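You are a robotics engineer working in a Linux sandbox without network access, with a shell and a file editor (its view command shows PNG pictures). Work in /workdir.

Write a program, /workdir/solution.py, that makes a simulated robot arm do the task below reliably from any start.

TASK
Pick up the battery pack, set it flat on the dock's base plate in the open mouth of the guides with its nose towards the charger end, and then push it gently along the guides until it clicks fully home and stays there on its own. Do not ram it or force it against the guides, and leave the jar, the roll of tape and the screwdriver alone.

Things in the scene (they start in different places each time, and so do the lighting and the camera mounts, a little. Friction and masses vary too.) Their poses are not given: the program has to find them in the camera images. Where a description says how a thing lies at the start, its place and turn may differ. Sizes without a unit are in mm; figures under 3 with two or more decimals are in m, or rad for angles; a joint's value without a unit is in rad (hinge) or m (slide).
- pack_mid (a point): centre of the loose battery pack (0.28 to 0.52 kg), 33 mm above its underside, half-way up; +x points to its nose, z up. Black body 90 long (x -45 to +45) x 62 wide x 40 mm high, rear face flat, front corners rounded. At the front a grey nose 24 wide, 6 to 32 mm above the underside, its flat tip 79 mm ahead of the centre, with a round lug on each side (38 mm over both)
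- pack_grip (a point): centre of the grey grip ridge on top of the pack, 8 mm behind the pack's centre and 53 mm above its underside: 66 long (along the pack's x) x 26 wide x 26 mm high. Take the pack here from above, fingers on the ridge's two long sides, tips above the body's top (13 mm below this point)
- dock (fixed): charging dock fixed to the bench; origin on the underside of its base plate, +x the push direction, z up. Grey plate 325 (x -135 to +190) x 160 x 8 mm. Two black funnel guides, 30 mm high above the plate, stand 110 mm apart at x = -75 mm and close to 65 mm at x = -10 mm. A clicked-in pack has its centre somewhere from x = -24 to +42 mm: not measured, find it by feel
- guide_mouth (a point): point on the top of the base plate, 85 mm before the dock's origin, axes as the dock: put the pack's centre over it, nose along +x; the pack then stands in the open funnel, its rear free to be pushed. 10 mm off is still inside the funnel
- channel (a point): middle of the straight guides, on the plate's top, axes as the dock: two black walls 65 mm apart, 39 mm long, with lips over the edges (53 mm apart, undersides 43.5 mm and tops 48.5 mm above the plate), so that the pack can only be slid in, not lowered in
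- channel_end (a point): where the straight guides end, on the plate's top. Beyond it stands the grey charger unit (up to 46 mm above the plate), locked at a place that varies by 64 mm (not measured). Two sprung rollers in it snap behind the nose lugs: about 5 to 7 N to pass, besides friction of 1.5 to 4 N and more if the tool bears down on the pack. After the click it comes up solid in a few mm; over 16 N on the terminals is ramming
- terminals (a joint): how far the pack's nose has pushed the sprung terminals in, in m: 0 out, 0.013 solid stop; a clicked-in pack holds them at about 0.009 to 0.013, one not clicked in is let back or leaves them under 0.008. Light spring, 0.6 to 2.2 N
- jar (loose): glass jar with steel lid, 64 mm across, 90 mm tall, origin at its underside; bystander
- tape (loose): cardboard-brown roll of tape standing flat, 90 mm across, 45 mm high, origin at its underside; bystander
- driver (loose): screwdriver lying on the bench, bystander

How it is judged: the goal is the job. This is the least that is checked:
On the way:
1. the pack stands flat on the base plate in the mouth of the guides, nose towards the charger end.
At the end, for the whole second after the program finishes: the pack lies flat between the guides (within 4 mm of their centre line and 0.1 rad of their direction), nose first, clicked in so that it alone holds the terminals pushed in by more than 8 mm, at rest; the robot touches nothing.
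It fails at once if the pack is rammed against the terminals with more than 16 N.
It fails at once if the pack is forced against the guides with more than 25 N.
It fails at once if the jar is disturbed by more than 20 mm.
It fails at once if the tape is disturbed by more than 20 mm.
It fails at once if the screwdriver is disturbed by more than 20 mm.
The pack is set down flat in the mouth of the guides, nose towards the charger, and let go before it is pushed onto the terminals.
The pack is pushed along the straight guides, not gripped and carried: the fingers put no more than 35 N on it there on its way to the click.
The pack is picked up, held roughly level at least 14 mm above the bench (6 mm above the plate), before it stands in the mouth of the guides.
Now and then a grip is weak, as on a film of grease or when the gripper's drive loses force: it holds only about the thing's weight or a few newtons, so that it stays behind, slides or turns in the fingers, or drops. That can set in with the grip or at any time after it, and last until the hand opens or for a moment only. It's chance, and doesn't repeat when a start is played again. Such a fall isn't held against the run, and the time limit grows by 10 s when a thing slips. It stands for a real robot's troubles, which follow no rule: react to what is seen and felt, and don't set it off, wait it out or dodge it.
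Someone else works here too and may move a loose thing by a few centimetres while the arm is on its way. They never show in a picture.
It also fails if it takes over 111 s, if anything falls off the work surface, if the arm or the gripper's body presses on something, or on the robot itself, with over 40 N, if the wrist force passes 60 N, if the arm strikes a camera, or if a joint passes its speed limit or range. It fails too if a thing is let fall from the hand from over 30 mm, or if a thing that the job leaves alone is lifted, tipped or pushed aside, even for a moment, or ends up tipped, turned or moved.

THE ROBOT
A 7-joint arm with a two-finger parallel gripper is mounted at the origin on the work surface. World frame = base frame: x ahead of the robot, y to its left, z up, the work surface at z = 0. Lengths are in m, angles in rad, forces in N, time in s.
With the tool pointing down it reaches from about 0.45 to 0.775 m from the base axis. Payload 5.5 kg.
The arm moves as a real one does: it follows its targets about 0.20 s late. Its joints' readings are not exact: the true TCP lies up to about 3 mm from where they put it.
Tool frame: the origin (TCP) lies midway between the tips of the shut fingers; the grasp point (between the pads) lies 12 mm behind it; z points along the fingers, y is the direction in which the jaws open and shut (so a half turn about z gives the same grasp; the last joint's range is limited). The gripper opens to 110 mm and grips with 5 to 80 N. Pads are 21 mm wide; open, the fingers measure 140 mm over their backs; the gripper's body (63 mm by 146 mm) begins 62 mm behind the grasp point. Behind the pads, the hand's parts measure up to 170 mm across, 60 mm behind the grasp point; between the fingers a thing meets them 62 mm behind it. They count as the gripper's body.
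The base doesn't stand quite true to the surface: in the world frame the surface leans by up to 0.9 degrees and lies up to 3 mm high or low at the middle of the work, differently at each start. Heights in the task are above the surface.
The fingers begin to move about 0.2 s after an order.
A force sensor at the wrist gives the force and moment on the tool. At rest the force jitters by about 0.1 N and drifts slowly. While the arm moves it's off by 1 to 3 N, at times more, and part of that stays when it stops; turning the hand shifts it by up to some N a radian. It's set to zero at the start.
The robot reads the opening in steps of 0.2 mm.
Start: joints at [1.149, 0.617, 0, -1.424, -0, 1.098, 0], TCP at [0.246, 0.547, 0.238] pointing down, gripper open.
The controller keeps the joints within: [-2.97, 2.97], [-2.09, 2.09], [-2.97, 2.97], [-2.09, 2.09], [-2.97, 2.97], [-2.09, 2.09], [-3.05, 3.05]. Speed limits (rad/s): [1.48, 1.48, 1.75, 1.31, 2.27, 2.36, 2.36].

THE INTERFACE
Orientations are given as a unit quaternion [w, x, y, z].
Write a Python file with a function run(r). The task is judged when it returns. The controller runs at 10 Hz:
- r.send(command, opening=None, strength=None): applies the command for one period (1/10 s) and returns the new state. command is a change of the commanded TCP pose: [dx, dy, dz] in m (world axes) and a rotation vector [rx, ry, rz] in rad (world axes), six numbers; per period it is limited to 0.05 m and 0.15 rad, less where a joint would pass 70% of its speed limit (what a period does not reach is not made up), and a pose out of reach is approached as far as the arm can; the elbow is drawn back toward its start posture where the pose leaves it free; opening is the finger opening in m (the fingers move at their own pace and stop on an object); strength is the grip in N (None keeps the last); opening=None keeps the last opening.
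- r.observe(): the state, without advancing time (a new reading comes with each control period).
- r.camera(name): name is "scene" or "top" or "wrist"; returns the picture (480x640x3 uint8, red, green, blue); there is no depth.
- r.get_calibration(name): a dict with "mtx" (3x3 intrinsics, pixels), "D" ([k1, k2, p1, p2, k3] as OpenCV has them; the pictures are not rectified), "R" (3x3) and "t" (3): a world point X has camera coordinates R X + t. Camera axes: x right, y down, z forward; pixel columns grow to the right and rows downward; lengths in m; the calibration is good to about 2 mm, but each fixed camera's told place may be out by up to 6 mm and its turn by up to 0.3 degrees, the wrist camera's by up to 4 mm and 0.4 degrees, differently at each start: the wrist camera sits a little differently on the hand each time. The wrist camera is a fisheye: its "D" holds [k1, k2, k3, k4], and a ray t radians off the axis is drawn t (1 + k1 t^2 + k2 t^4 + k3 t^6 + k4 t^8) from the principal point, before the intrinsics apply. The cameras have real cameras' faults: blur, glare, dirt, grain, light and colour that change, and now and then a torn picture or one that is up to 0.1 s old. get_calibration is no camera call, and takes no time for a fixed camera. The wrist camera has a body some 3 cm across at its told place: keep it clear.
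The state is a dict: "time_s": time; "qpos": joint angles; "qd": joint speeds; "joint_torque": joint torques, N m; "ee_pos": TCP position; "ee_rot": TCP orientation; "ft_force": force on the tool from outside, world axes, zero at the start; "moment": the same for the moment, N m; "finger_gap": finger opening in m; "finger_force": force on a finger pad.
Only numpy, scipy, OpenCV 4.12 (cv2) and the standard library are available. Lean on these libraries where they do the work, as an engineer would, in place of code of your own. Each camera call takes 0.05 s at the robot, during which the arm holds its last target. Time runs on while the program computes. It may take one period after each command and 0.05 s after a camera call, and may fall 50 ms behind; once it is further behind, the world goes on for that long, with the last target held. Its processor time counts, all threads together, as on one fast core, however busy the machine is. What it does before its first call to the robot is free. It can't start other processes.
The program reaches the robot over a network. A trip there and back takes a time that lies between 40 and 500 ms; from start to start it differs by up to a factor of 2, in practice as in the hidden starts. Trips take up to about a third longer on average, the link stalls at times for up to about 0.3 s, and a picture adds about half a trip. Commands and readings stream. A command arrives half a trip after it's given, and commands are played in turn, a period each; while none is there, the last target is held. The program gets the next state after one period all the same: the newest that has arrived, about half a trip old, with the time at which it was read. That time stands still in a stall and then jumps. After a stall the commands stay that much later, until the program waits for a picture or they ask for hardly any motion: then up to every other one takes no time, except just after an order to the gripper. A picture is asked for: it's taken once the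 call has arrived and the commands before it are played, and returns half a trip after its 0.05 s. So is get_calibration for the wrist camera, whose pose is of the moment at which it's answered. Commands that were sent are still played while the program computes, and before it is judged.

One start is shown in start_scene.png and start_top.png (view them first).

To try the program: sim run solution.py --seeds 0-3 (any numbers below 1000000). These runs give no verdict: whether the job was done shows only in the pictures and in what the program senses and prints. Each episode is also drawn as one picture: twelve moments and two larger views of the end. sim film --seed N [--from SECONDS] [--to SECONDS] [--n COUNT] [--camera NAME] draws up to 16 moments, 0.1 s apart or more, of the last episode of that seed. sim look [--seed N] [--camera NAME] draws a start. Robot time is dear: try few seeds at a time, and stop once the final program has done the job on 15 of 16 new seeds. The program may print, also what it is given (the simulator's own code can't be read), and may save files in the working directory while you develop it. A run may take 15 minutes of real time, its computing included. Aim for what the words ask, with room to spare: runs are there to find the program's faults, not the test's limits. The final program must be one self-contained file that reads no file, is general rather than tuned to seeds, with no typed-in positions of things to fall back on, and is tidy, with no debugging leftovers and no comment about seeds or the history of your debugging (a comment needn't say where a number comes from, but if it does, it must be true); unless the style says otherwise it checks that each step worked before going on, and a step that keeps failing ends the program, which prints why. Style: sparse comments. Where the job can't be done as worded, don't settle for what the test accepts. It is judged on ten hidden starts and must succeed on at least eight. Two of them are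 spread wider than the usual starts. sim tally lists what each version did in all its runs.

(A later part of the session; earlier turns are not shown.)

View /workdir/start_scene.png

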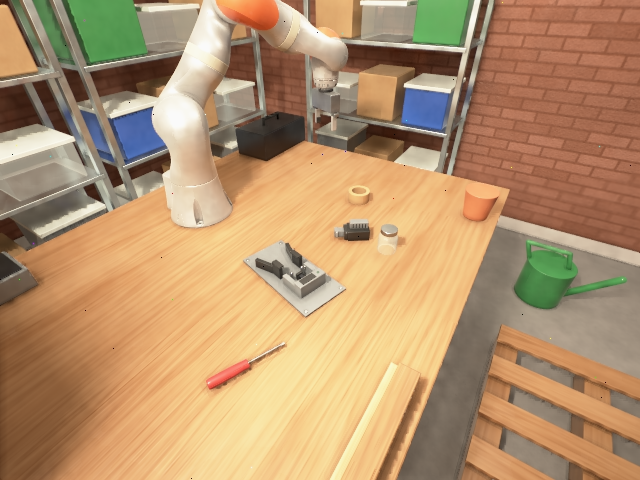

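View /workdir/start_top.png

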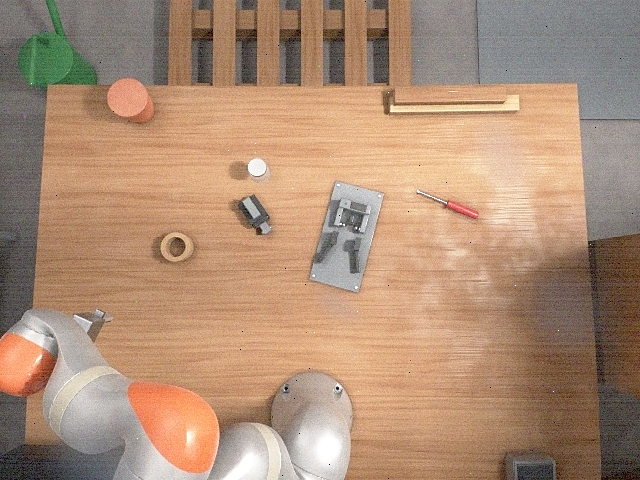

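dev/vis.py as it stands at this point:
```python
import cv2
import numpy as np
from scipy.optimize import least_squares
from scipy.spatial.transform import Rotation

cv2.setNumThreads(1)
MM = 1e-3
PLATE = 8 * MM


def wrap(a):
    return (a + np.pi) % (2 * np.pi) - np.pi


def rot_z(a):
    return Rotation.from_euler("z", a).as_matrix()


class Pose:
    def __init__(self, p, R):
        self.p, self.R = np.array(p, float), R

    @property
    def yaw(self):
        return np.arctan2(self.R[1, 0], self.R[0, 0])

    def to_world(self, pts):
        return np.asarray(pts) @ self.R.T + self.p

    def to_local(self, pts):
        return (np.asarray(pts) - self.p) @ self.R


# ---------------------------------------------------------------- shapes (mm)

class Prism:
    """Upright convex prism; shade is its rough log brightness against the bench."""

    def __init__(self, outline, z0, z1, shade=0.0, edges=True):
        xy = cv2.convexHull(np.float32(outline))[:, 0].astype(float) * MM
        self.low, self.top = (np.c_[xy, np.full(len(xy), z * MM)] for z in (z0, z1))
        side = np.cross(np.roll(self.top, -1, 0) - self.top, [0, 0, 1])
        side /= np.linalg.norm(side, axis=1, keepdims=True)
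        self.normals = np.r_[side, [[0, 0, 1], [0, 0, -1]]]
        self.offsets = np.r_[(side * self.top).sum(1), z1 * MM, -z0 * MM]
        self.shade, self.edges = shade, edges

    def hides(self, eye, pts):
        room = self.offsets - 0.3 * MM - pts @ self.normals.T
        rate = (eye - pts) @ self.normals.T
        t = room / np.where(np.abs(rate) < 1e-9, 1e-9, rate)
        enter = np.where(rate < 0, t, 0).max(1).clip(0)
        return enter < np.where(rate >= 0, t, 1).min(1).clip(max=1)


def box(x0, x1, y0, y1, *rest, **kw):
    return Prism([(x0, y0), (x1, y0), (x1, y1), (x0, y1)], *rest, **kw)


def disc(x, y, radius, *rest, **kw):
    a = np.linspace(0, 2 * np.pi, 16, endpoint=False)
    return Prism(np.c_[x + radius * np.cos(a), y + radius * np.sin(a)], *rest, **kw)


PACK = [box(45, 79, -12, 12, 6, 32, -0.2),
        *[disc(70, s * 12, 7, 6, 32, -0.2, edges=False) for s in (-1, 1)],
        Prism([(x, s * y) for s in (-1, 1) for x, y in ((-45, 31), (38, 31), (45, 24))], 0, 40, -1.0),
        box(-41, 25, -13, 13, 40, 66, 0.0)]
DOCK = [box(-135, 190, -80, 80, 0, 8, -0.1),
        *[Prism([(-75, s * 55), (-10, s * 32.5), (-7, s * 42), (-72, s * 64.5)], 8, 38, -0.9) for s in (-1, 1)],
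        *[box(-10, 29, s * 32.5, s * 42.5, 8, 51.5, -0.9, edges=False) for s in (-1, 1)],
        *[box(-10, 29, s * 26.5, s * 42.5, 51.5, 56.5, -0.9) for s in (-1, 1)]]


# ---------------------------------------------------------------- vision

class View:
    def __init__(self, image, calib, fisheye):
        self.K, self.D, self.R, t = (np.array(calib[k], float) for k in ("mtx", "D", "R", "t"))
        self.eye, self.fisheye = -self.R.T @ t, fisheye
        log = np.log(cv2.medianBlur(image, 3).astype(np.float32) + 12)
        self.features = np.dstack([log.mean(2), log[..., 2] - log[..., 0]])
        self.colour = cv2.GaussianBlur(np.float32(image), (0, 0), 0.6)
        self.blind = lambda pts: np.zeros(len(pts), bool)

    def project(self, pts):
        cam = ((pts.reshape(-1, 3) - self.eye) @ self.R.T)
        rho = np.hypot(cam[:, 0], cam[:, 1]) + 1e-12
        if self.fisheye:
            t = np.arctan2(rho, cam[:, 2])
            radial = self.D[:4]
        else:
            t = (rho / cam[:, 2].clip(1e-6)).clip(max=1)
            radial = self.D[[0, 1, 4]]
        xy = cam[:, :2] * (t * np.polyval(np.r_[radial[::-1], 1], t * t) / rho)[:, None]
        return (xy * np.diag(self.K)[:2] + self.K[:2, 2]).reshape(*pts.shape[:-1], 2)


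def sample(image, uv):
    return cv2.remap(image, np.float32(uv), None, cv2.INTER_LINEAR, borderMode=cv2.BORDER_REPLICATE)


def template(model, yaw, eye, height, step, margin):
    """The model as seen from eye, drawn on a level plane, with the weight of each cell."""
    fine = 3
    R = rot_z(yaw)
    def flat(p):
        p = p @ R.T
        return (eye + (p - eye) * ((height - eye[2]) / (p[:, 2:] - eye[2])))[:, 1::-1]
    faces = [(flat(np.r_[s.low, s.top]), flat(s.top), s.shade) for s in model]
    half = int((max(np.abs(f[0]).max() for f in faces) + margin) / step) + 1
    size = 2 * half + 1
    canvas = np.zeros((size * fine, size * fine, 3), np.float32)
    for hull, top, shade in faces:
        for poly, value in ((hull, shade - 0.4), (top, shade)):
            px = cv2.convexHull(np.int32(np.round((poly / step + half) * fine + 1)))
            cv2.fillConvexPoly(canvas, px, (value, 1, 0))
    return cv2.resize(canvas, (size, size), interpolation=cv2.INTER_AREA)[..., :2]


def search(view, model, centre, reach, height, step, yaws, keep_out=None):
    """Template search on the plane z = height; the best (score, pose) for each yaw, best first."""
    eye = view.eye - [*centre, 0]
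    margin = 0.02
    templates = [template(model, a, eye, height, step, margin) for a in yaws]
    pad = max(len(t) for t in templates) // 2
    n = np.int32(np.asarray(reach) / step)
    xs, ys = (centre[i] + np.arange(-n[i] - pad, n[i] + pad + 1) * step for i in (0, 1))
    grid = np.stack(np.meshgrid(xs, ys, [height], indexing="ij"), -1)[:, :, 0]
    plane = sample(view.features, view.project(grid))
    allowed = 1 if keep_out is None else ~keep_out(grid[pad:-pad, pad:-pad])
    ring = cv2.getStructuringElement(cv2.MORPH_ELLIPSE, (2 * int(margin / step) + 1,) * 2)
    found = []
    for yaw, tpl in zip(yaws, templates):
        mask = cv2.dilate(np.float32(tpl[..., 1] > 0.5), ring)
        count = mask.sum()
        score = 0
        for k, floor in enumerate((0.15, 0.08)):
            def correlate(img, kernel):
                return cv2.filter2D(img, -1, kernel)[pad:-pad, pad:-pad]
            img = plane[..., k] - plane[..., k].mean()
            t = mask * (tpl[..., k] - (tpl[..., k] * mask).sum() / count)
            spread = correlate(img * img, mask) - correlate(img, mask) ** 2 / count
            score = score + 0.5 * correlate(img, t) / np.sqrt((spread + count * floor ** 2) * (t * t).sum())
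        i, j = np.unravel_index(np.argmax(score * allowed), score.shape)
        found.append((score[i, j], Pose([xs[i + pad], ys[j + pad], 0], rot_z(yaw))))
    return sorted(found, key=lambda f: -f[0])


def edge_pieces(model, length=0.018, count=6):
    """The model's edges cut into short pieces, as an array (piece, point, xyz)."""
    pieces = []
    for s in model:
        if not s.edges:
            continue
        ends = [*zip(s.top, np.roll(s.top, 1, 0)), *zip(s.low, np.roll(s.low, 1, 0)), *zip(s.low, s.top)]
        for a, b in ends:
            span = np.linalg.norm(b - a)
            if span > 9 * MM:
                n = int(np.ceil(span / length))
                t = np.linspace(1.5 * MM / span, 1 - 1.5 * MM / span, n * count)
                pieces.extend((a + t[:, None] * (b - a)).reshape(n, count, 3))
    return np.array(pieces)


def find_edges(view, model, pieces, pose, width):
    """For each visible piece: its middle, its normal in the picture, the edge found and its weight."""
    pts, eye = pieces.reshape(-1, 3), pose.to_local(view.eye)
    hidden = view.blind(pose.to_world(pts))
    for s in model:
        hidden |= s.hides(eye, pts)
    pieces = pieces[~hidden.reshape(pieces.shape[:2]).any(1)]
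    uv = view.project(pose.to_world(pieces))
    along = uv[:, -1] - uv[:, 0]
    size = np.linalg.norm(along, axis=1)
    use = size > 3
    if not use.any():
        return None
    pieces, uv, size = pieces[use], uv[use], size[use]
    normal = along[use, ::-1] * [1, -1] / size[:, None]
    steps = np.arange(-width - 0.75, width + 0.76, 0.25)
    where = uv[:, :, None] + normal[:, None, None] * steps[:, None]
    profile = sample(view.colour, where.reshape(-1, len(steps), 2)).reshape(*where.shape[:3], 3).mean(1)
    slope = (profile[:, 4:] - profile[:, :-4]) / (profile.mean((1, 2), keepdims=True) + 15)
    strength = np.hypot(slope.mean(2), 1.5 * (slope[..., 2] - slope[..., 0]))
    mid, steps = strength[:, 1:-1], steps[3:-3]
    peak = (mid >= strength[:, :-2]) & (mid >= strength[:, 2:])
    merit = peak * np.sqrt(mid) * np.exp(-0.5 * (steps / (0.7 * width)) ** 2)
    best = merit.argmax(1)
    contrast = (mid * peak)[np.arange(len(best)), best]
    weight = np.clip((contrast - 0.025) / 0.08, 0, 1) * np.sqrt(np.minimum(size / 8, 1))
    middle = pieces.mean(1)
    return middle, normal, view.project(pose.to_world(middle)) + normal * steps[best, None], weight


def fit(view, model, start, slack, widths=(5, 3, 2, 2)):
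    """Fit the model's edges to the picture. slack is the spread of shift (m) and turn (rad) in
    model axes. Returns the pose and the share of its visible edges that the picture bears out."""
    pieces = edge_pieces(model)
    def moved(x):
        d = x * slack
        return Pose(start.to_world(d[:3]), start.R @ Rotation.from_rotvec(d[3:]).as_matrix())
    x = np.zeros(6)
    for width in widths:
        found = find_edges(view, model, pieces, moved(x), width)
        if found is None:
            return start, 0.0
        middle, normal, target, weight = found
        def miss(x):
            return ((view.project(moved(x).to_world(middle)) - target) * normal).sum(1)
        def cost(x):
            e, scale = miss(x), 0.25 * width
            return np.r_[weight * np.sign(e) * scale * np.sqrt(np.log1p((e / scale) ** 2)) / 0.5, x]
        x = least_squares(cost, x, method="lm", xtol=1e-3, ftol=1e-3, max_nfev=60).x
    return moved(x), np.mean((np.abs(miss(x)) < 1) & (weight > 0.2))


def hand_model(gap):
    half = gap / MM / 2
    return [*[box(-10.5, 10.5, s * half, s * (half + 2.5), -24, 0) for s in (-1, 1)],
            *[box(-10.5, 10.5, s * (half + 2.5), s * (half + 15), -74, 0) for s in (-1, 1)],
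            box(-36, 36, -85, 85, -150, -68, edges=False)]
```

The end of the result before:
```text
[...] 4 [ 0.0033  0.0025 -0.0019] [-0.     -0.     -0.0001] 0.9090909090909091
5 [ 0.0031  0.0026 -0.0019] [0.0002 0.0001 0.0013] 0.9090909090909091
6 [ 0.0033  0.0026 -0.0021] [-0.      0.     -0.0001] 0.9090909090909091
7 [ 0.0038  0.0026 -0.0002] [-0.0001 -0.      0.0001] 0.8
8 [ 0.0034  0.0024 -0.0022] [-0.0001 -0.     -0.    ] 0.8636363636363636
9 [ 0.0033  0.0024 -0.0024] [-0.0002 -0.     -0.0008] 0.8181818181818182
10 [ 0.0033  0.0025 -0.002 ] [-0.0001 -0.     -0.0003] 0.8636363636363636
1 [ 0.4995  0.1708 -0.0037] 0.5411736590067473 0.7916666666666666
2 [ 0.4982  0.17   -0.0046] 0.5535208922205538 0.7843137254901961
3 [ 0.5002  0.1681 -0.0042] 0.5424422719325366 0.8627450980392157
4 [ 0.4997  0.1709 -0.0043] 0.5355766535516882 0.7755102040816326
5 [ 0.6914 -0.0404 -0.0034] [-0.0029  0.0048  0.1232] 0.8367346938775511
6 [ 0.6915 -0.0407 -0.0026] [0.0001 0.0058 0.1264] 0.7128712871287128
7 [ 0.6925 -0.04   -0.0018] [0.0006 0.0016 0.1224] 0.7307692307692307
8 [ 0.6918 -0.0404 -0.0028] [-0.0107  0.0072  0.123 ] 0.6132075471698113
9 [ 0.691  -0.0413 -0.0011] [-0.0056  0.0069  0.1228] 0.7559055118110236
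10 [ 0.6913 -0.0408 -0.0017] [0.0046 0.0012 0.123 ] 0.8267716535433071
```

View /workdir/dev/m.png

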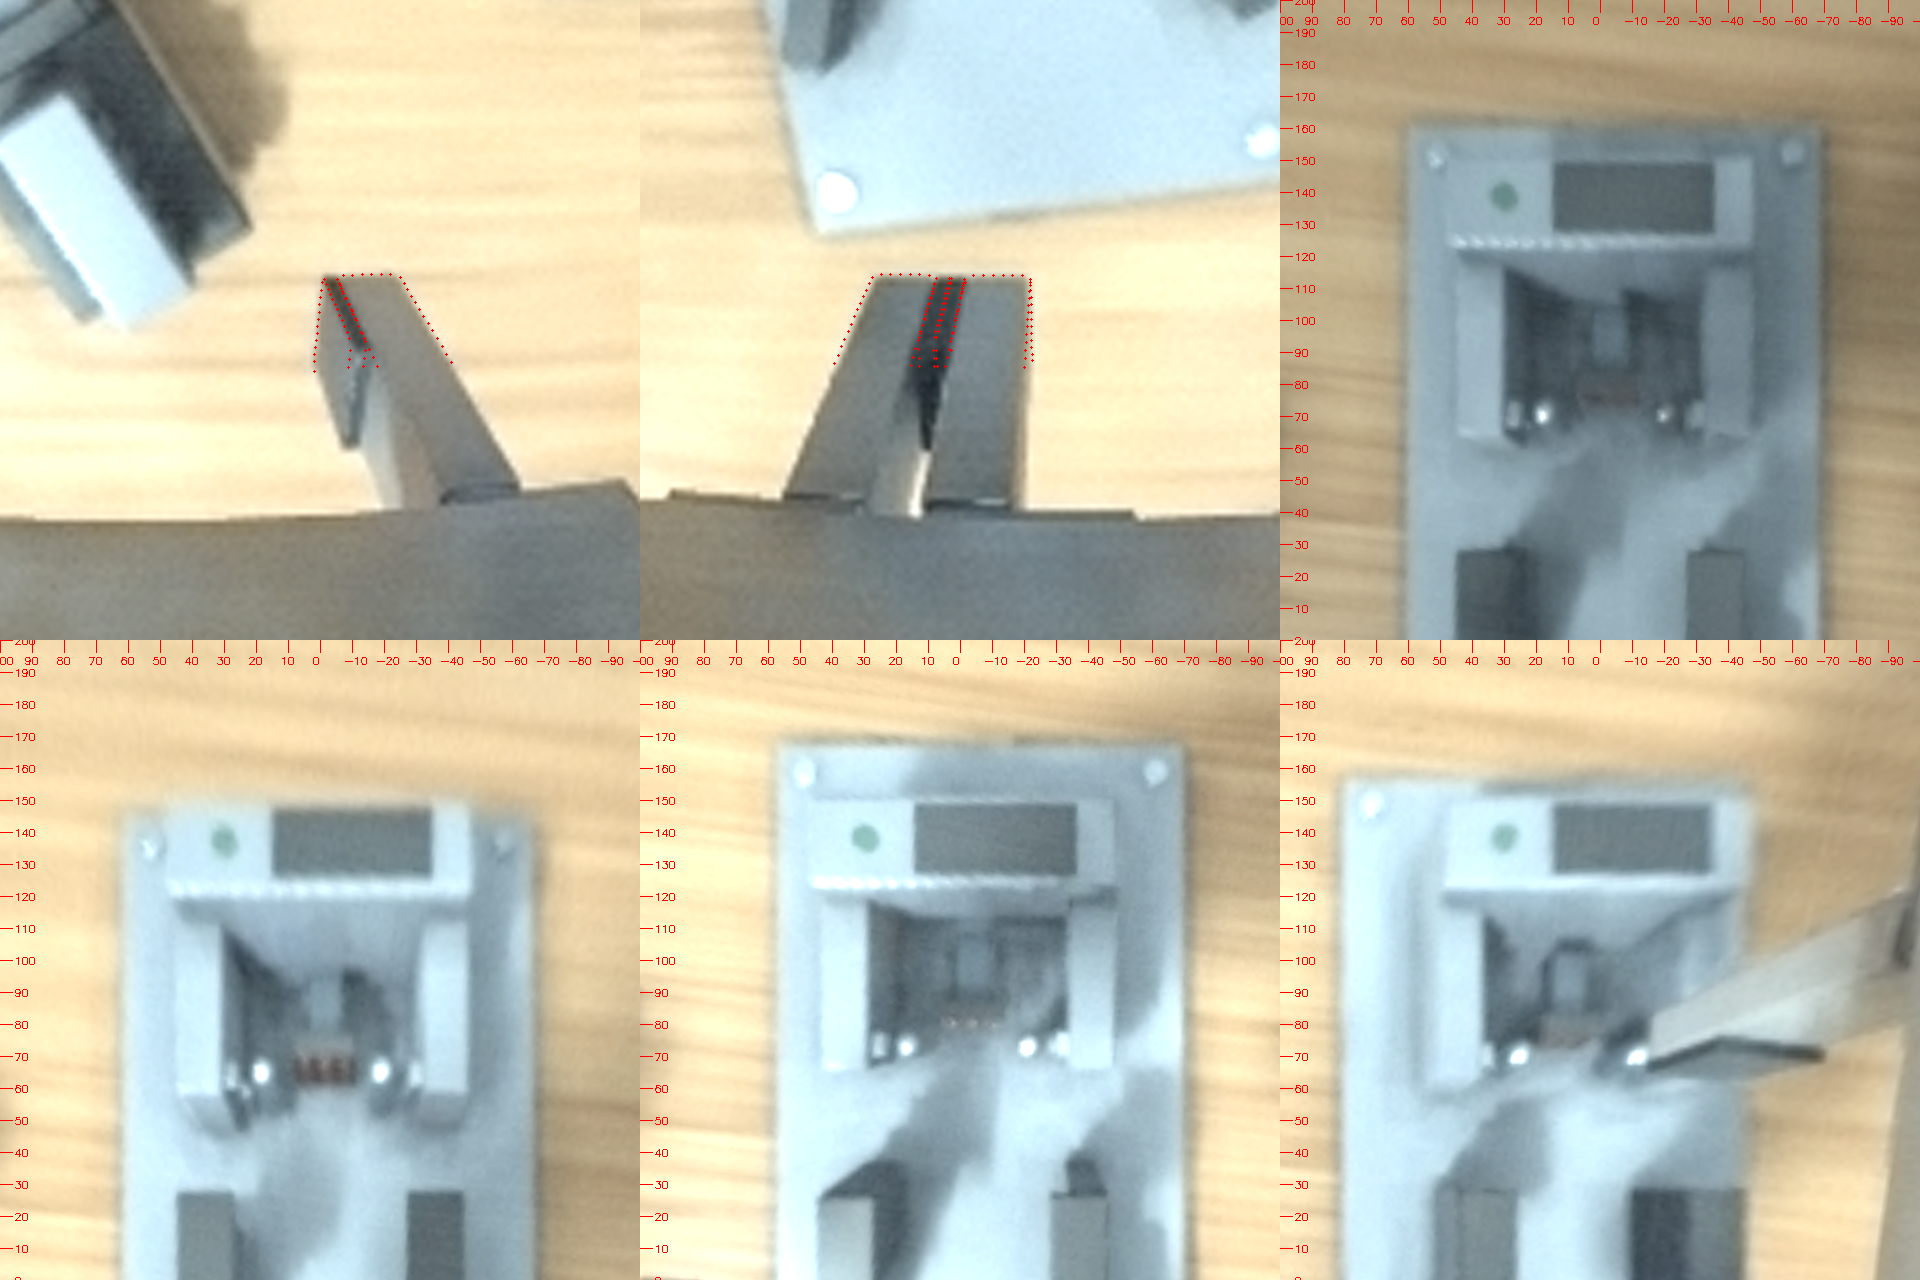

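```bash
cd /workdir; sed -i 's/box(-36, 36, -85, 85, -150, -68/box(-33, 33, -85, 85, -150, -71/; s/s \* 42.5/s * 44.5/g; s/(-7, s \* 42), (-72, s \* 64.5)/(-6, s * 43.8), (-71, s * 66.3)/' dev/vis.py
cat > dev/arm.py <<'E'


# ---------------------------------------------------------------- arm

class Failure(Exception):
    pass


def hand_rotation(yaw, lean=0.0):
    """Tool pointing down with the camera on the side given by yaw; lean tips the wrist that way."""
    return Rotation.from_euler("ZY", [yaw, np.pi + lean])


def azimuth(p):
    return np.arctan2(p[1], p[0])


class Arm:
    def __init__(self, r):
        self.r, self.state = r, r.observe()
        self.yaw, self.lean = azimuth(self.state["ee_pos"]), 0.0
        self.resync()

    @property
    def tool(self):
        w, x, y, z = self.state["ee_rot"]
        return Pose(self.state["ee_pos"], Rotation.from_quat([x, y, z, w]).as_matrix())

    @property
    def force(self):
        return np.array(self.state["ft_force"])

    def resync(self):
        tool = self.tool
        self.p, self.rotation = tool.p, Rotation.from_matrix(tool.R)
        self.yaw += wrap(tool.yaw + np.pi - self.yaw)

    def step(self, p, yaw=None, lean=None, opening=None, strength=None):
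        self.yaw = self.yaw if yaw is None else yaw
        self.lean = self.lean if lean is None else lean
        rotation = hand_rotation(self.yaw, self.lean)
        command = np.r_[p - self.p, (rotation * self.rotation.inv()).as_rotvec()]
        self.state = self.r.send(command, opening, strength)
        self.p, self.rotation = np.array(p), rotation

    def hold(self, periods):
        """Stand still; returns the mean force."""
        forces = []
        for _ in range(periods):
            self.step(self.p)
            forces.append(self.force)
        return np.mean(forces, 0)

    def settle(self):
        """Wait for the arm; False if it came to rest away from its target."""
        still = 0
        for _ in range(40):
            tool, before = self.tool, self.state["time_s"]
            turn = (Rotation.from_matrix(tool.R) * self.rotation.inv()).magnitude()
            if np.linalg.norm(tool.p - self.p) < 0.7 * MM and turn < 0.005:
                return True
            self.step(self.p)
            if self.state["time_s"] > before:
                still = still + 1 if np.abs(self.state["qd"]).max() < 0.01 else 0
            if still >= 9:
                break
        return False

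    def glide(self, p, yaw=None, lean=None, speed=0.2, watch=None):
        """Straight move with soft ends; False if watch() cut it short."""
        start = np.r_[self.p, self.yaw, self.lean]
        way = np.r_[p, self.yaw if yaw is None else yaw, self.lean if lean is None else lean] - start
        n = int(np.ceil(10 * max(np.linalg.norm(way[:3]) / speed, np.abs(way[3:]).max() / 1.3, 0.1)))
        for share in np.cumsum(np.convolve(np.ones(n), np.ones(min(n, 4)))) / (n * min(n, 4)):
            now = start + share * way
            self.step(now[:3], now[3], now[4])
            if watch and watch():
                return False
        return True

    def move(self, p, yaw=None, lean=None, speed=0.2, watch=None):
        yaw = self.yaw if yaw is None else yaw
        for _ in range(3):
            if not self.glide(p, yaw, lean, speed, watch):
                return False
            if self.settle():
                return True
            if watch and watch():
                return False
            self.resync()
        raise Failure(f"the arm cannot reach {np.round(p, 3)}")

    def fingers(self, opening, strength=None, wait=True):
        self.step(self.p, opening=opening, strength=strength)
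        first, gaps = self.state["finger_gap"], []
        for _ in range(30 if wait else 0):
            before = self.state["time_s"]
            self.step(self.p)
            gap = self.state["finger_gap"]
            if self.state["time_s"] > before:
                gaps.append(gap)
            stopped = len(gaps) > 2 and np.ptp(gaps[-3:]) < 0.5 * MM and abs(gap - first) > 2 * MM
            if stopped or abs(gap - opening) < 1 * MM:
                break
        return self.state["finger_gap"]
E
cat > dev/logger.py <<'E'


import pickle as _pk, os as _os, builtins as _b
_run = run
def run(r):
    L = dict(steps=[], pics=[], cal=[], prints=[])
    class W:
        def send(s, c, opening=None, strength=None):
            st = r.send(c, opening, strength); L['steps'].append((np.array(c), opening, st)); return st
        def observe(s): return r.observe()
        def camera(s, n):
            im = r.camera(n); L['pics'].append((n, im, r.observe())); return im
        def get_calibration(s, n):
            c = r.get_calibration(n); L['cal'].append((n, c, r.observe())); return c
    def pr(*a):
        L['prints'].append((len(L['steps']), a)); _b.print('%.1f' % r.observe()['time_s'], *a)
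    globals()['print'] = pr
    np.set_printoptions(precision=4, suppress=True, linewidth=160)
    try: _run(W())
    finally:
        _os.makedirs('dev/logs', exist_ok=True)
        tag = '%05d' % int(abs(L['cal'][0][1]['t'].sum()) * 1e6 % 1e5)
        _pk.dump(L, open(f'dev/logs/{tag}.pkl', 'wb')); _b.print('log', tag)
E
cat > dev/job0.py <<'E'

def run(r):
    arm=Arm(r)
    top=View(r.camera('top'),r.get_calibration('top'),False)
    c=r.get_calibration('wrist');T0=arm.tool
    Rm=c['R']@T0.R;em=T0.to_local(-c['R'].T@c['t']);print(em)
    dock=search(top,DOCK,(.6,0),(.25,.5),.015,.006,np.arange(60)*np.pi/30)[0][1]
    ko=lambda g:(np.abs(dock.to_local(g)[...,:2]-[.0275,0])<[.18,.1]).all(-1)
    pack=search(top,PACK,(.55,0),(.27,.6),.045,.005,np.arange(36)*np.pi/18,ko)[0][1]
    def look():
        im=r.camera('wrist');arm.state=r.observe();T=arm.tool;R=Rm@T.R.T
        v=View(im,dict(c,R=R,t=-R@T.to_world(em)),True);m=hand_model(arm.state['finger_gap'])
        v.blind=lambda p:np.any([s.hides(T.to_local(v.eye),T.to_local(p)) for s in m],0)
        return v
    S=np.array([.01,.01,.004,.01,.01,.1])
    arm.move(dock.to_world([-.08,0,.14]),dock.yaw,speed=.35)
    v=look();b=v.blind;v.blind=lambda p:np.zeros(len(p),bool);T=arm.tool
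    P,q=fit(v,hand_model(arm.state['finger_gap']),T,np.array([.003,.003,.003,.002,.002,.004]),(7,5,3,2,2))
    em=em-T.to_local(P.p);print(T.to_local(P.p),q);v.eye=T.to_world(em);v.blind=b
    f=search(v,DOCK,dock.p[:2],(.03,.03),.01,.003,dock.yaw+np.arange(-5,6)*.025)
    dock,q=fit(v,DOCK,f[0][1],S);print('dock',dock.p,dock.yaw,q)
    arm.fingers(.052,wait=False)
    arm.move(pack.to_world([-.03,0,.14]),pack.yaw)
    v=look();f=search(v,PACK,pack.p[:2],(.06,.06),.045,.003,np.arange(36)*np.pi/18)
    pack,q=fit(v,PACK,f[0][1],S);print('pack',pack.p,pack.yaw,q)
    arm.move(pack.to_world([0,0,.085]),pack.yaw)
    pack,q=fit(look(),PACK,pack,S);print('pack',pack.p,pack.yaw,q)
    arm.move(pack.to_world([0,0,.046]),pack.yaw,speed=.05)
    look();f0=arm.hold(3);print('grip',arm.fingers(0,50),arm.state['finger_force'],arm.force-f0)
    arm.move(arm.p+[0,0,.11],speed=.1);print('w',arm.hold(3)-f0);look()
    arm.move(np.r_[dock.to_world([-.085,0,0])[:2],arm.p[2]],dock.yaw)
    arm.move(dock.to_world([-.085,0,.054+.055]));look()
    arm.move(dock.to_world([-.085,0,.054+.006]),speed=.05);f0=arm.hold(3);print('lower')
    for i in range(60):
        arm.step(arm.p-[0,0,.0003])
        if arm.force[2]-f0[2]>4:break
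    print('down',arm.hold(8)-f0,dock.to_local(arm.p));arm.fingers(.052)
    arm.move(arm.p+[0,0,.04]);arm.move(dock.to_world([-.15,0,.095]),lean=-.06)
    pack,q=fit(look(),PACK,Pose(dock.to_world([-.085,0,.008]),dock.R),S);print('pack',dock.to_local(pack.p),pack.yaw-dock.yaw,q)
    arm.fingers(.006,20);arm.move(dock.to_world([-.15,0,.025]),speed=.06);f0=arm.hold(3);print('push')
    u=dock.R[:,0]
    while dock.to_local(arm.p)[0]<0:
        x=dock.to_local(arm.p)[0]
        arm.step(arm.p+u*(.001 if x<-.09 else .0002))
        if -(arm.force-f0)@u>13:break
    arm.hold(8);print('end',dock.to_local(arm.p));arm.move(arm.p-u*.01,speed=.01);arm.hold(5);look()
    arm.move(arm.p+[0,0,.08])
    pack,q=fit(look(),PACK,Pose(dock.to_world([dock.to_local(arm.p)[0]+.065,0,.008]),dock.R),S);print('pack',dock.to_local(pack.p),pack.yaw-dock.yaw,q)
E
cat dev/vis.py dev/arm.py dev/job0.py dev/logger.py > dev/p0.py; sim run dev/p0.py --seeds 1
```

```text
seed 1: ran (67.33 s, 1.4 s of it while the program computed)
  peaks (forces smoothed over 0.04 s; joint_speed as a share of its limit): {'wrist_N': 31.15, 'joint_speed': 0.41}
  printed:
    0.3 [-0.0799 -0.018  -0.1388]
    4.7 [ 0.0032  0.0024 -0.0022] 0.8214285714285714
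    4.8 dock [ 0.692  -0.0401 -0.003 ] 0.12172916239032286 0.7884615384615384
    7.6 pack [ 0.5009  0.1706 -0.0014] 0.5471004766625649 0.8888888888888888
    9.2 pack [ 0.5003  0.1708 -0.0042] 0.5402135410104044 0.75
    12.1 grip 0.025754 50.924996860203464 [0.3215 0.1339 0.2087]
    14.4 w [ 0.0455  0.2563 -5.2286]
    20.3 lower
    24.4 down [-6.9051  0.4094 29.4279] [-0.0849 -0.      0.0501]
    27.6 pack [-0.0849  0.0004  0.007 ] -0.0012476351697931348 0.9473684210526315
    30.4 push
    62.0 end [-0.0398  0.      0.025 ]
    66.0 pack [ 0.0119 -0.0002  0.0071] 0.005776263282231214 0.7894736842105263
    log 94645
seed 1 drawn, picture: /workdir/pics/film_2_1.png
1 run
```

```bash
cd /workdir; python3 -c "import matplotlib" ; cat > dev/pl.py <<'E'
import pickle,sys,numpy as np
np.set_printoptions(precision=2,suppress=True,linewidth=160)
L=pickle.load(open(f'dev/logs/{sys.argv[1]}.pkl','rb'))
S=L['steps'];cmd=np.cumsum([s[0][:3] for s in S],0)
idx={a[0]:n for n,a in L['prints']}
a,b=idx['lower'],idx['down']
for i in range(a+20,b):print(S[i][2]['time_s'],1e3*(cmd[i]-cmd[a-1])[2].round(5),1e3*(S[i][2]['ee_pos']-S[a-1][2]['ee_pos']),S[i][2]['ft_force']-S[a-1][2]['ft_force'])
a,b=idx['push'],idx['end']
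u=np.array([np.cos(.1217),np.sin(.1217),0]);R=np.array([u,[-u[1],u[0],0],[0,0,1]])
for i in [*range(a,b-40,4),*range(b-40,b+15)]:print('%.2f %.2f'%(S[i][2]['time_s'],1e3*(cmd[i]-cmd[a-1])@u),1e3*R@(S[i][2]['ee_pos']-S[a-1][2]['ee_pos']),R@(S[i][2]['ft_force']-S[a-1][2]['ft_force']))
E
python3 dev/pl.py 94645
```

View /workdir/pics/film_2_1.png

```text
Traceback (most recent call last):
  File "<string>", line 1, in <module>
    import matplotlib
ModuleNotFoundError: No module named 'matplotlib'
Traceback (most recent call last):
  File "/workdir/dev/pl.py", line 5, in <module>
    idx={a[0]:n for n,a in L['prints']}
         ^^^^^^
TypeError: unhashable type: 'numpy.ndarray'
```

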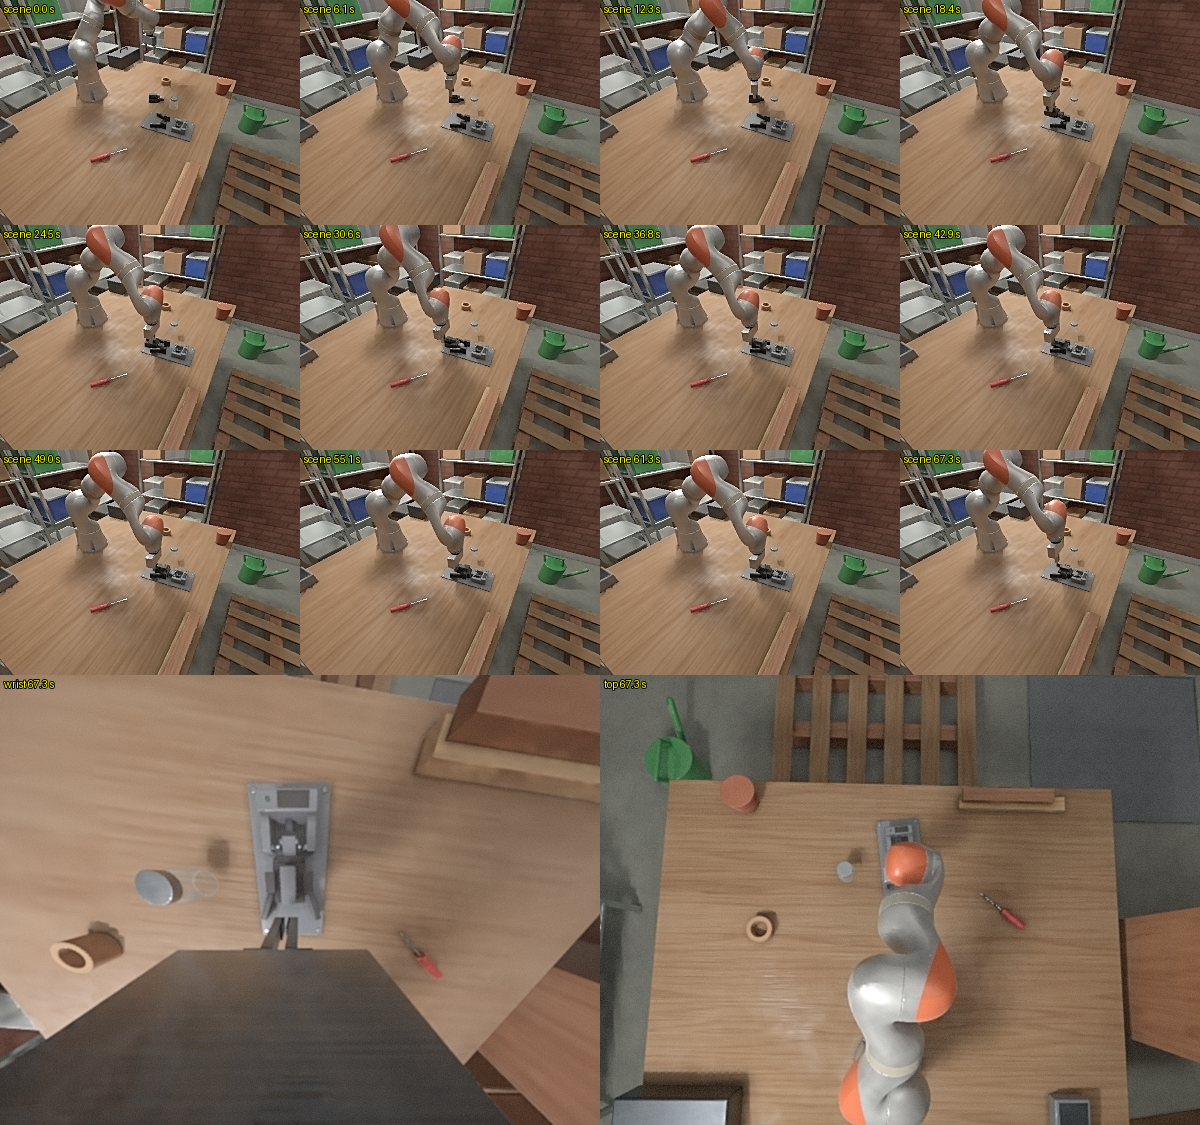

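```bash
cd /workdir; sed -i 's/idx={a\[0\]/idx={str(a[0])/; s/range(a,b-40,4),\*range(b-40/range(a,b-110,5),*range(b-110,b-30,2),*range(b-30/' dev/pl.py; python3 dev/pl.py 94645
```

```text
22.4083 -6.3 [ 0.   -0.   -5.28] [-0.01 -0.05  0.1 ]
22.5167 -6.6 [-0.   -0.   -5.61] [-0.02 -0.24  0.28]
22.6167 -6.8999999999999995 [ 0.   -0.   -5.91] [0.13 0.01 0.28]
22.7167 -7.2 [ 0.   -0.   -6.21] [-0.04 -0.14  0.16]
22.8083 -7.5 [ 0.   -0.   -6.48] [0.2  0.03 0.24]
22.9167 -7.8 [ 0.   -0.01 -6.8 ] [ 0.13 -0.05  0.26]
23.0 -8.1 [ 0.   -0.   -7.05] [-0.01 -0.09  0.28]
23.0917 -8.4 [-0.   -0.   -7.33] [-0.04  0.06  0.13]
23.2083 -8.7 [ 0.   -0.   -7.68] [0.14 0.06 0.2 ]
23.3083 -9.0 [-0.   -0.   -7.98] [ 0.05 -0.25  0.31]
23.4083 -9.299999999999999 [ 0.   -0.   -8.28] [-0.01 -0.12  0.32]
23.5167 -9.6 [-0.  -0.  -8.6] [ 0.25 -0.11  0.15]
23.6083 -9.9 [ 0.02  0.01 -8.82] [-1.47  0.52  6.83]
23.7083 -9.9 [ 0.1   0.01 -8.87] [-3.35  0.71 15.36]
23.8 -9.9 [ 0.19 -0.02 -8.92] [-5.35  0.75 23.33]
23.9083 -9.9 [ 0.29 -0.04 -8.96] [-6.96  0.67 29.77]
24.0167 -9.9 [ 0.33 -0.06 -8.97] [-7.57  0.63 32.27]
24.1167 -9.9 [ 0.35 -0.09 -8.98] [-7.74  0.28 33.24]
24.2167 -9.9 [ 0.35 -0.1  -8.98] [-8.18  0.3  33.92]
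24.3 -9.9 [ 0.35 -0.11 -8.98] [-8.06  0.   34.21]
24.4083 -9.9 [ 0.35 -0.11 -8.98] [-8.22  0.04 34.03]
30.57 1.00 [-0.   -0.   -0.01] [-0.1  -0.13  0.14]
31.07 6.00 [ 2.5   0.   -0.04] [-0.04 -0.06  0.26]
31.57 11.00 [ 7.45  0.   -0.08] [-0.17 -0.19  0.03]
32.07 16.00 [12.35  0.   -0.14] [-1.3  -0.15  0.71]
32.57 21.00 [17.35  0.   -0.19] [-1.35 -0.19  0.75]
33.07 26.00 [22.35  0.   -0.23] [-1.46  0.02  0.67]
33.57 31.00 [27.34  0.   -0.28] [-1.57  0.09  0.47]
34.06 36.00 [32.26  0.   -0.32] [-1.19 -0.19  0.39]
34.57 41.00 [37.34  0.01 -0.37] [-1.38 -0.13  0.4 ]
35.07 46.00 [42.34  0.01 -0.41] [-1.01 -0.24  0.23]
35.54 51.00 [47.09  0.01 -0.46] [-1.11 -0.25 -0.06]
36.07 56.00 [52.34  0.01 -0.5 ] [-1.23 -0.   -0.07]
36.56 61.00 [57.25  0.01 -0.54] [-1.23  0.07 -0.42]
37.07 62.00 [61.08  0.01 -0.58] [-1.09 -0.1  -0.1 ]
37.56 63.00 [62.16  0.01 -0.59] [-1.08 -0.13 -0.06]
38.05 64.00 [63.14  0.01 -0.6 ] [-0.88 -0.06 -0.11]
38.56 65.00 [64.16  0.01 -0.6 ] [-0.98  0.04 -0.34]
39.05 66.00 [65.14  0.01 -0.61] [-1.07 -0.19 -0.44]
39.55 67.00 [66.14  0.01 -0.62] [-1.07 -0.   -0.07]
40.06 68.00 [67.16  0.01 -0.63] [-1.11 -0.07 -0.39]
40.54 69.00 [68.13  0.01 -0.64] [-1.15  0.09 -0.48]
41.06 70.00 [69.16  0.01 -0.65] [-0.98  0.02 -0.39]
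41.54 71.00 [70.12  0.01 -0.66] [-1.26 -0.13 -0.04]
42.06 72.00 [71.16  0.01 -0.67] [-1.1 -0.1 -0.3]
42.57 73.00 [72.17  0.01 -0.67] [-1.14 -0.05 -0.15]
43.07 74.00 [73.17  0.01 -0.68] [-1.18 -0.33 -0.44]
43.57 75.00 [74.17  0.01 -0.69] [-1.21 -0.24 -0.54]
44.07 76.00 [75.17  0.01 -0.7 ] [-1.13 -0.26 -0.44]
44.56 77.00 [76.15  0.01 -0.71] [-1.04 -0.32 -0.25]
45.07 78.00 [77.17  0.01 -0.72] [-1.1  -0.2  -0.45]
45.56 79.00 [78.15  0.01 -0.73] [-0.93 -0.41 -0.37]
46.07 80.00 [79.17  0.01 -0.74] [-1.29 -0.26 -0.53]
46.55 81.00 [80.14  0.02 -0.75] [-1.16 -0.31 -0.31]
47.06 82.00 [81.15  0.01 -0.75] [-1.15 -0.08 -0.4 ]
47.56 83.00 [82.15  0.01 -0.76] [-0.91 -0.17 -0.68]
48.06 84.00 [83.15  0.01 -0.77] [-1.02 -0.36 -0.44]
48.56 85.00 [84.15  0.01 -0.78] [-0.89 -0.17 -0.43]
49.06 86.00 [85.15  0.01 -0.79] [-0.91 -0.34 -0.35]
49.57 87.00 [86.17  0.01 -0.8 ] [-0.9  -0.22 -0.45]
50.07 88.00 [87.17  0.01 -0.81] [-1.06 -0.17 -0.45]
50.57 89.00 [88.17  0.02 -0.81] [-1.15 -0.33 -0.25]
51.07 90.00 [88.85 -0.01 -0.88] [-6.15 -0.25  3.25]
51.26 90.40 [89.17 -0.03 -0.88] [-6.65 -0.39  3.43]
51.47 90.80 [89.59 -0.02 -0.88] [-6.56 -0.3   3.37]
51.64 91.20 [89.95 -0.01 -0.89] [-6.37 -0.42  3.2 ]
51.86 91.60 [90.4  -0.02 -0.89] [-6.1  -0.36  3.1 ]
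52.06 92.00 [90.82 -0.01 -0.89] [-5.92 -0.29  2.61]
52.26 92.40 [91.23 -0.01 -0.89] [-5.51 -0.42  2.63]
52.46 92.80 [91.65 -0.01 -0.9 ] [-5.3  -0.43  2.45]
52.65 93.20 [92.05 -0.01 -0.9 ] [-5.06 -0.48  2.03]
52.85 93.60 [92.47 -0.01 -0.9 ] [-4.72 -0.25  1.98]
53.06 94.00 [92.91 -0.01 -0.9 ] [-4.39 -0.38  1.59]
53.27 94.40 [93.35 -0.01 -0.9 ] [-4.09 -0.32  1.38]
53.47 94.80 [93.77 -0.01 -0.9 ] [-3.83 -0.24  1.18]
53.66 95.20 [94.17 -0.   -0.9 ] [-3.49 -0.2   0.84]
53.87 95.60 [94.61 -0.   -0.9 ] [-3.22 -0.36  0.73]
54.04 96.00 [94.98  0.   -0.9 ] [-2.92 -0.38  0.57]
54.27 96.40 [95.4  -0.   -0.91] [-3.32 -0.3   0.64]
54.47 96.80 [95.82 -0.   -0.91] [-3.06 -0.46  0.36]
54.66 97.20 [96.21 -0.   -0.92] [-2.78 -0.27  0.35]
54.86 97.60 [96.63 -0.   -0.91] [-2.45 -0.39  0.2 ]
55.06 98.00 [97.05 -0.   -0.91] [-2.32 -0.25 -0.08]
55.27 98.40 [97.49 -0.   -0.92] [-1.96 -0.22 -0.1 ]
55.46 98.80 [97.89 -0.   -0.91] [-1.73 -0.22 -0.33]
55.67 99.20 [98.32 -0.   -0.91] [-1.56 -0.28 -0.33]
55.87 99.60 [98.74  0.   -0.91] [-1.2  -0.2  -0.58]
56.06 100.00 [99.15  0.   -0.9 ] [-0.98 -0.18 -0.56]
56.26 100.40 [99.57  0.   -0.9 ] [-0.64 -0.35 -0.45]
56.45 100.80 [99.97 -0.   -0.89] [-0.56 -0.35 -0.15]
56.65 101.20 [100.4    0.    -0.88] [-0.38 -0.33 -0.2 ]
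56.87 101.60 [100.85  -0.    -0.87] [-0.26 -0.28  0.31]
57.06 102.00 [101.26   0.    -0.86] [-0.07 -0.2   0.59]
57.26 102.40 [101.66   0.01  -0.86] [-0.08  0.04 -0.1 ]
57.46 102.80 [102.06   0.01  -0.86] [-0.17  0.02  0.27]
57.64 103.20 [102.43   0.01  -0.86] [-0.14 -0.05  0.21]
57.85 103.60 [102.85   0.01  -0.87] [-0.14 -0.05  0.43]
58.07 104.00 [103.28   0.01  -0.87] [-0.21 -0.06  0.27]
58.25 104.40 [103.64   0.01  -0.88] [-0.13 -0.06  0.34]
58.44 104.80 [104.03   0.01  -0.88] [-0.21 -0.04  0.3 ]
58.67 105.20 [104.48   0.01  -0.88] [-0.31 -0.24  0.2 ]
58.86 105.60 [104.86   0.01  -0.89] [ 0.08 -0.23 -0.02]
59.05 106.00 [105.25   0.01  -0.88] [-0.13 -0.22  0.1 ]
59.17 106.20 [105.45   0.01  -0.9 ] [-0.87 -0.14  0.4 ]
59.24 106.40 [105.53   0.01  -0.92] [-2.13 -0.18  1.29]
59.36 106.60 [105.66   0.    -0.93] [-3.42 -0.13  2.53]
59.46 106.80 [105.83   0.    -0.93] [-3.7  -0.32  2.56]
59.57 107.00 [106.04   0.    -0.94] [-3.61 -0.18  2.76]
59.67 107.20 [106.24  -0.    -0.94] [-3.64  0.1   2.77]
59.77 107.40 [106.44  -0.    -0.93] [-3.84 -0.15  2.83]
59.87 107.60 [106.63  -0.    -0.94] [-3.63 -0.04  2.67]
59.97 107.80 [106.83   0.    -0.94] [-3.75 -0.2   2.65]
60.07 108.00 [107.03  -0.    -0.94] [-3.94 -0.16  2.65]
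60.16 108.20 [107.21  -0.    -0.94] [-3.94 -0.27  2.56]
60.26 108.40 [107.41  -0.    -0.95] [-3.96  0.02  2.93]
60.35 108.60 [107.59  -0.    -0.95] [-3.87 -0.18  2.69]
60.47 108.80 [107.82  -0.    -0.95] [-3.91 -0.51  2.82]
60.55 109.00 [107.98   0.    -0.95] [-4.37 -0.22  2.79]
60.66 109.20 [108.19  -0.    -0.96] [-4.59 -0.14  3.13]
60.77 109.40 [108.3   -0.01  -0.97] [-6.78 -0.18  5.  ]
60.85 109.60 [108.37  -0.01  -0.97] [-8.21 -0.25  6.21]
60.96 109.80 [108.47  -0.01  -0.98] [-10.13  -0.09   8.15]
61.07 110.00 [108.56  -0.02  -0.99] [-12.46   0.16   9.82]
61.16 110.20 [108.64  -0.02  -0.99] [-14.08   0.04  11.41]
61.26 110.20 [108.72  -0.02  -1.  ] [-16.13   0.09  13.31]
61.37 110.20 [108.81  -0.03  -1.01] [-18.4    0.11  15.  ]
61.46 110.20 [108.87  -0.03  -1.01] [-19.55   0.26  16.41]
61.56 110.20 [108.91  -0.03  -1.01] [-20.1    0.36  16.97]
61.66 110.20 [108.92  -0.03  -1.01] [-20.98   0.37  17.38]
61.77 110.20 [108.92  -0.03  -1.01] [-20.69   0.23  17.39]
61.84 110.20 [108.93  -0.03  -1.01] [-20.73   0.19  17.4 ]
61.97 110.20 [108.94  -0.04  -1.01] [-20.83   0.24  17.42]
62.06 109.97 [108.95  -0.04  -1.01] [-20.55   0.14  17.03]
62.14 109.51 [108.95  -0.04  -1.01] [-20.84   0.13  17.16]
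62.26 108.83 [108.94  -0.05  -1.01] [-19.83   0.12  16.79]
62.37 107.92 [108.88  -0.08  -1.  ] [-16.93  -0.22  13.92]
62.45 107.01 [108.8   -0.11  -0.99] [-12.91  -0.78  10.14]
62.57 106.11 [108.51  -0.07  -0.97] [-7.11 -0.64  5.49]
62.66 105.20 [108.14  -0.04  -0.94] [-1.81 -0.35  1.36]
62.77 104.29 [107.4   -0.01  -0.92] [-0.89 -0.4   0.39]
62.86 103.38 [106.6   -0.    -0.91] [-0.98 -0.22  0.88]
62.95 102.47 [105.79  -0.    -0.9 ] [-0.61 -0.44  0.69]
63.06 101.56 [104.86   0.    -0.89] [-0.17 -0.27  0.2 ]
63.17 100.88 [103.87   0.01  -0.88] [ 0.06 -0.33  0.1 ]
63.27 100.42 [102.97   0.    -0.87] [ 0.05 -0.35  0.25]
63.37 100.20 [102.1    0.    -0.86] [-0.14 -0.33  0.29]
63.46 100.20 [101.42   0.01  -0.86] [-0.11 -0.18  0.38]
```

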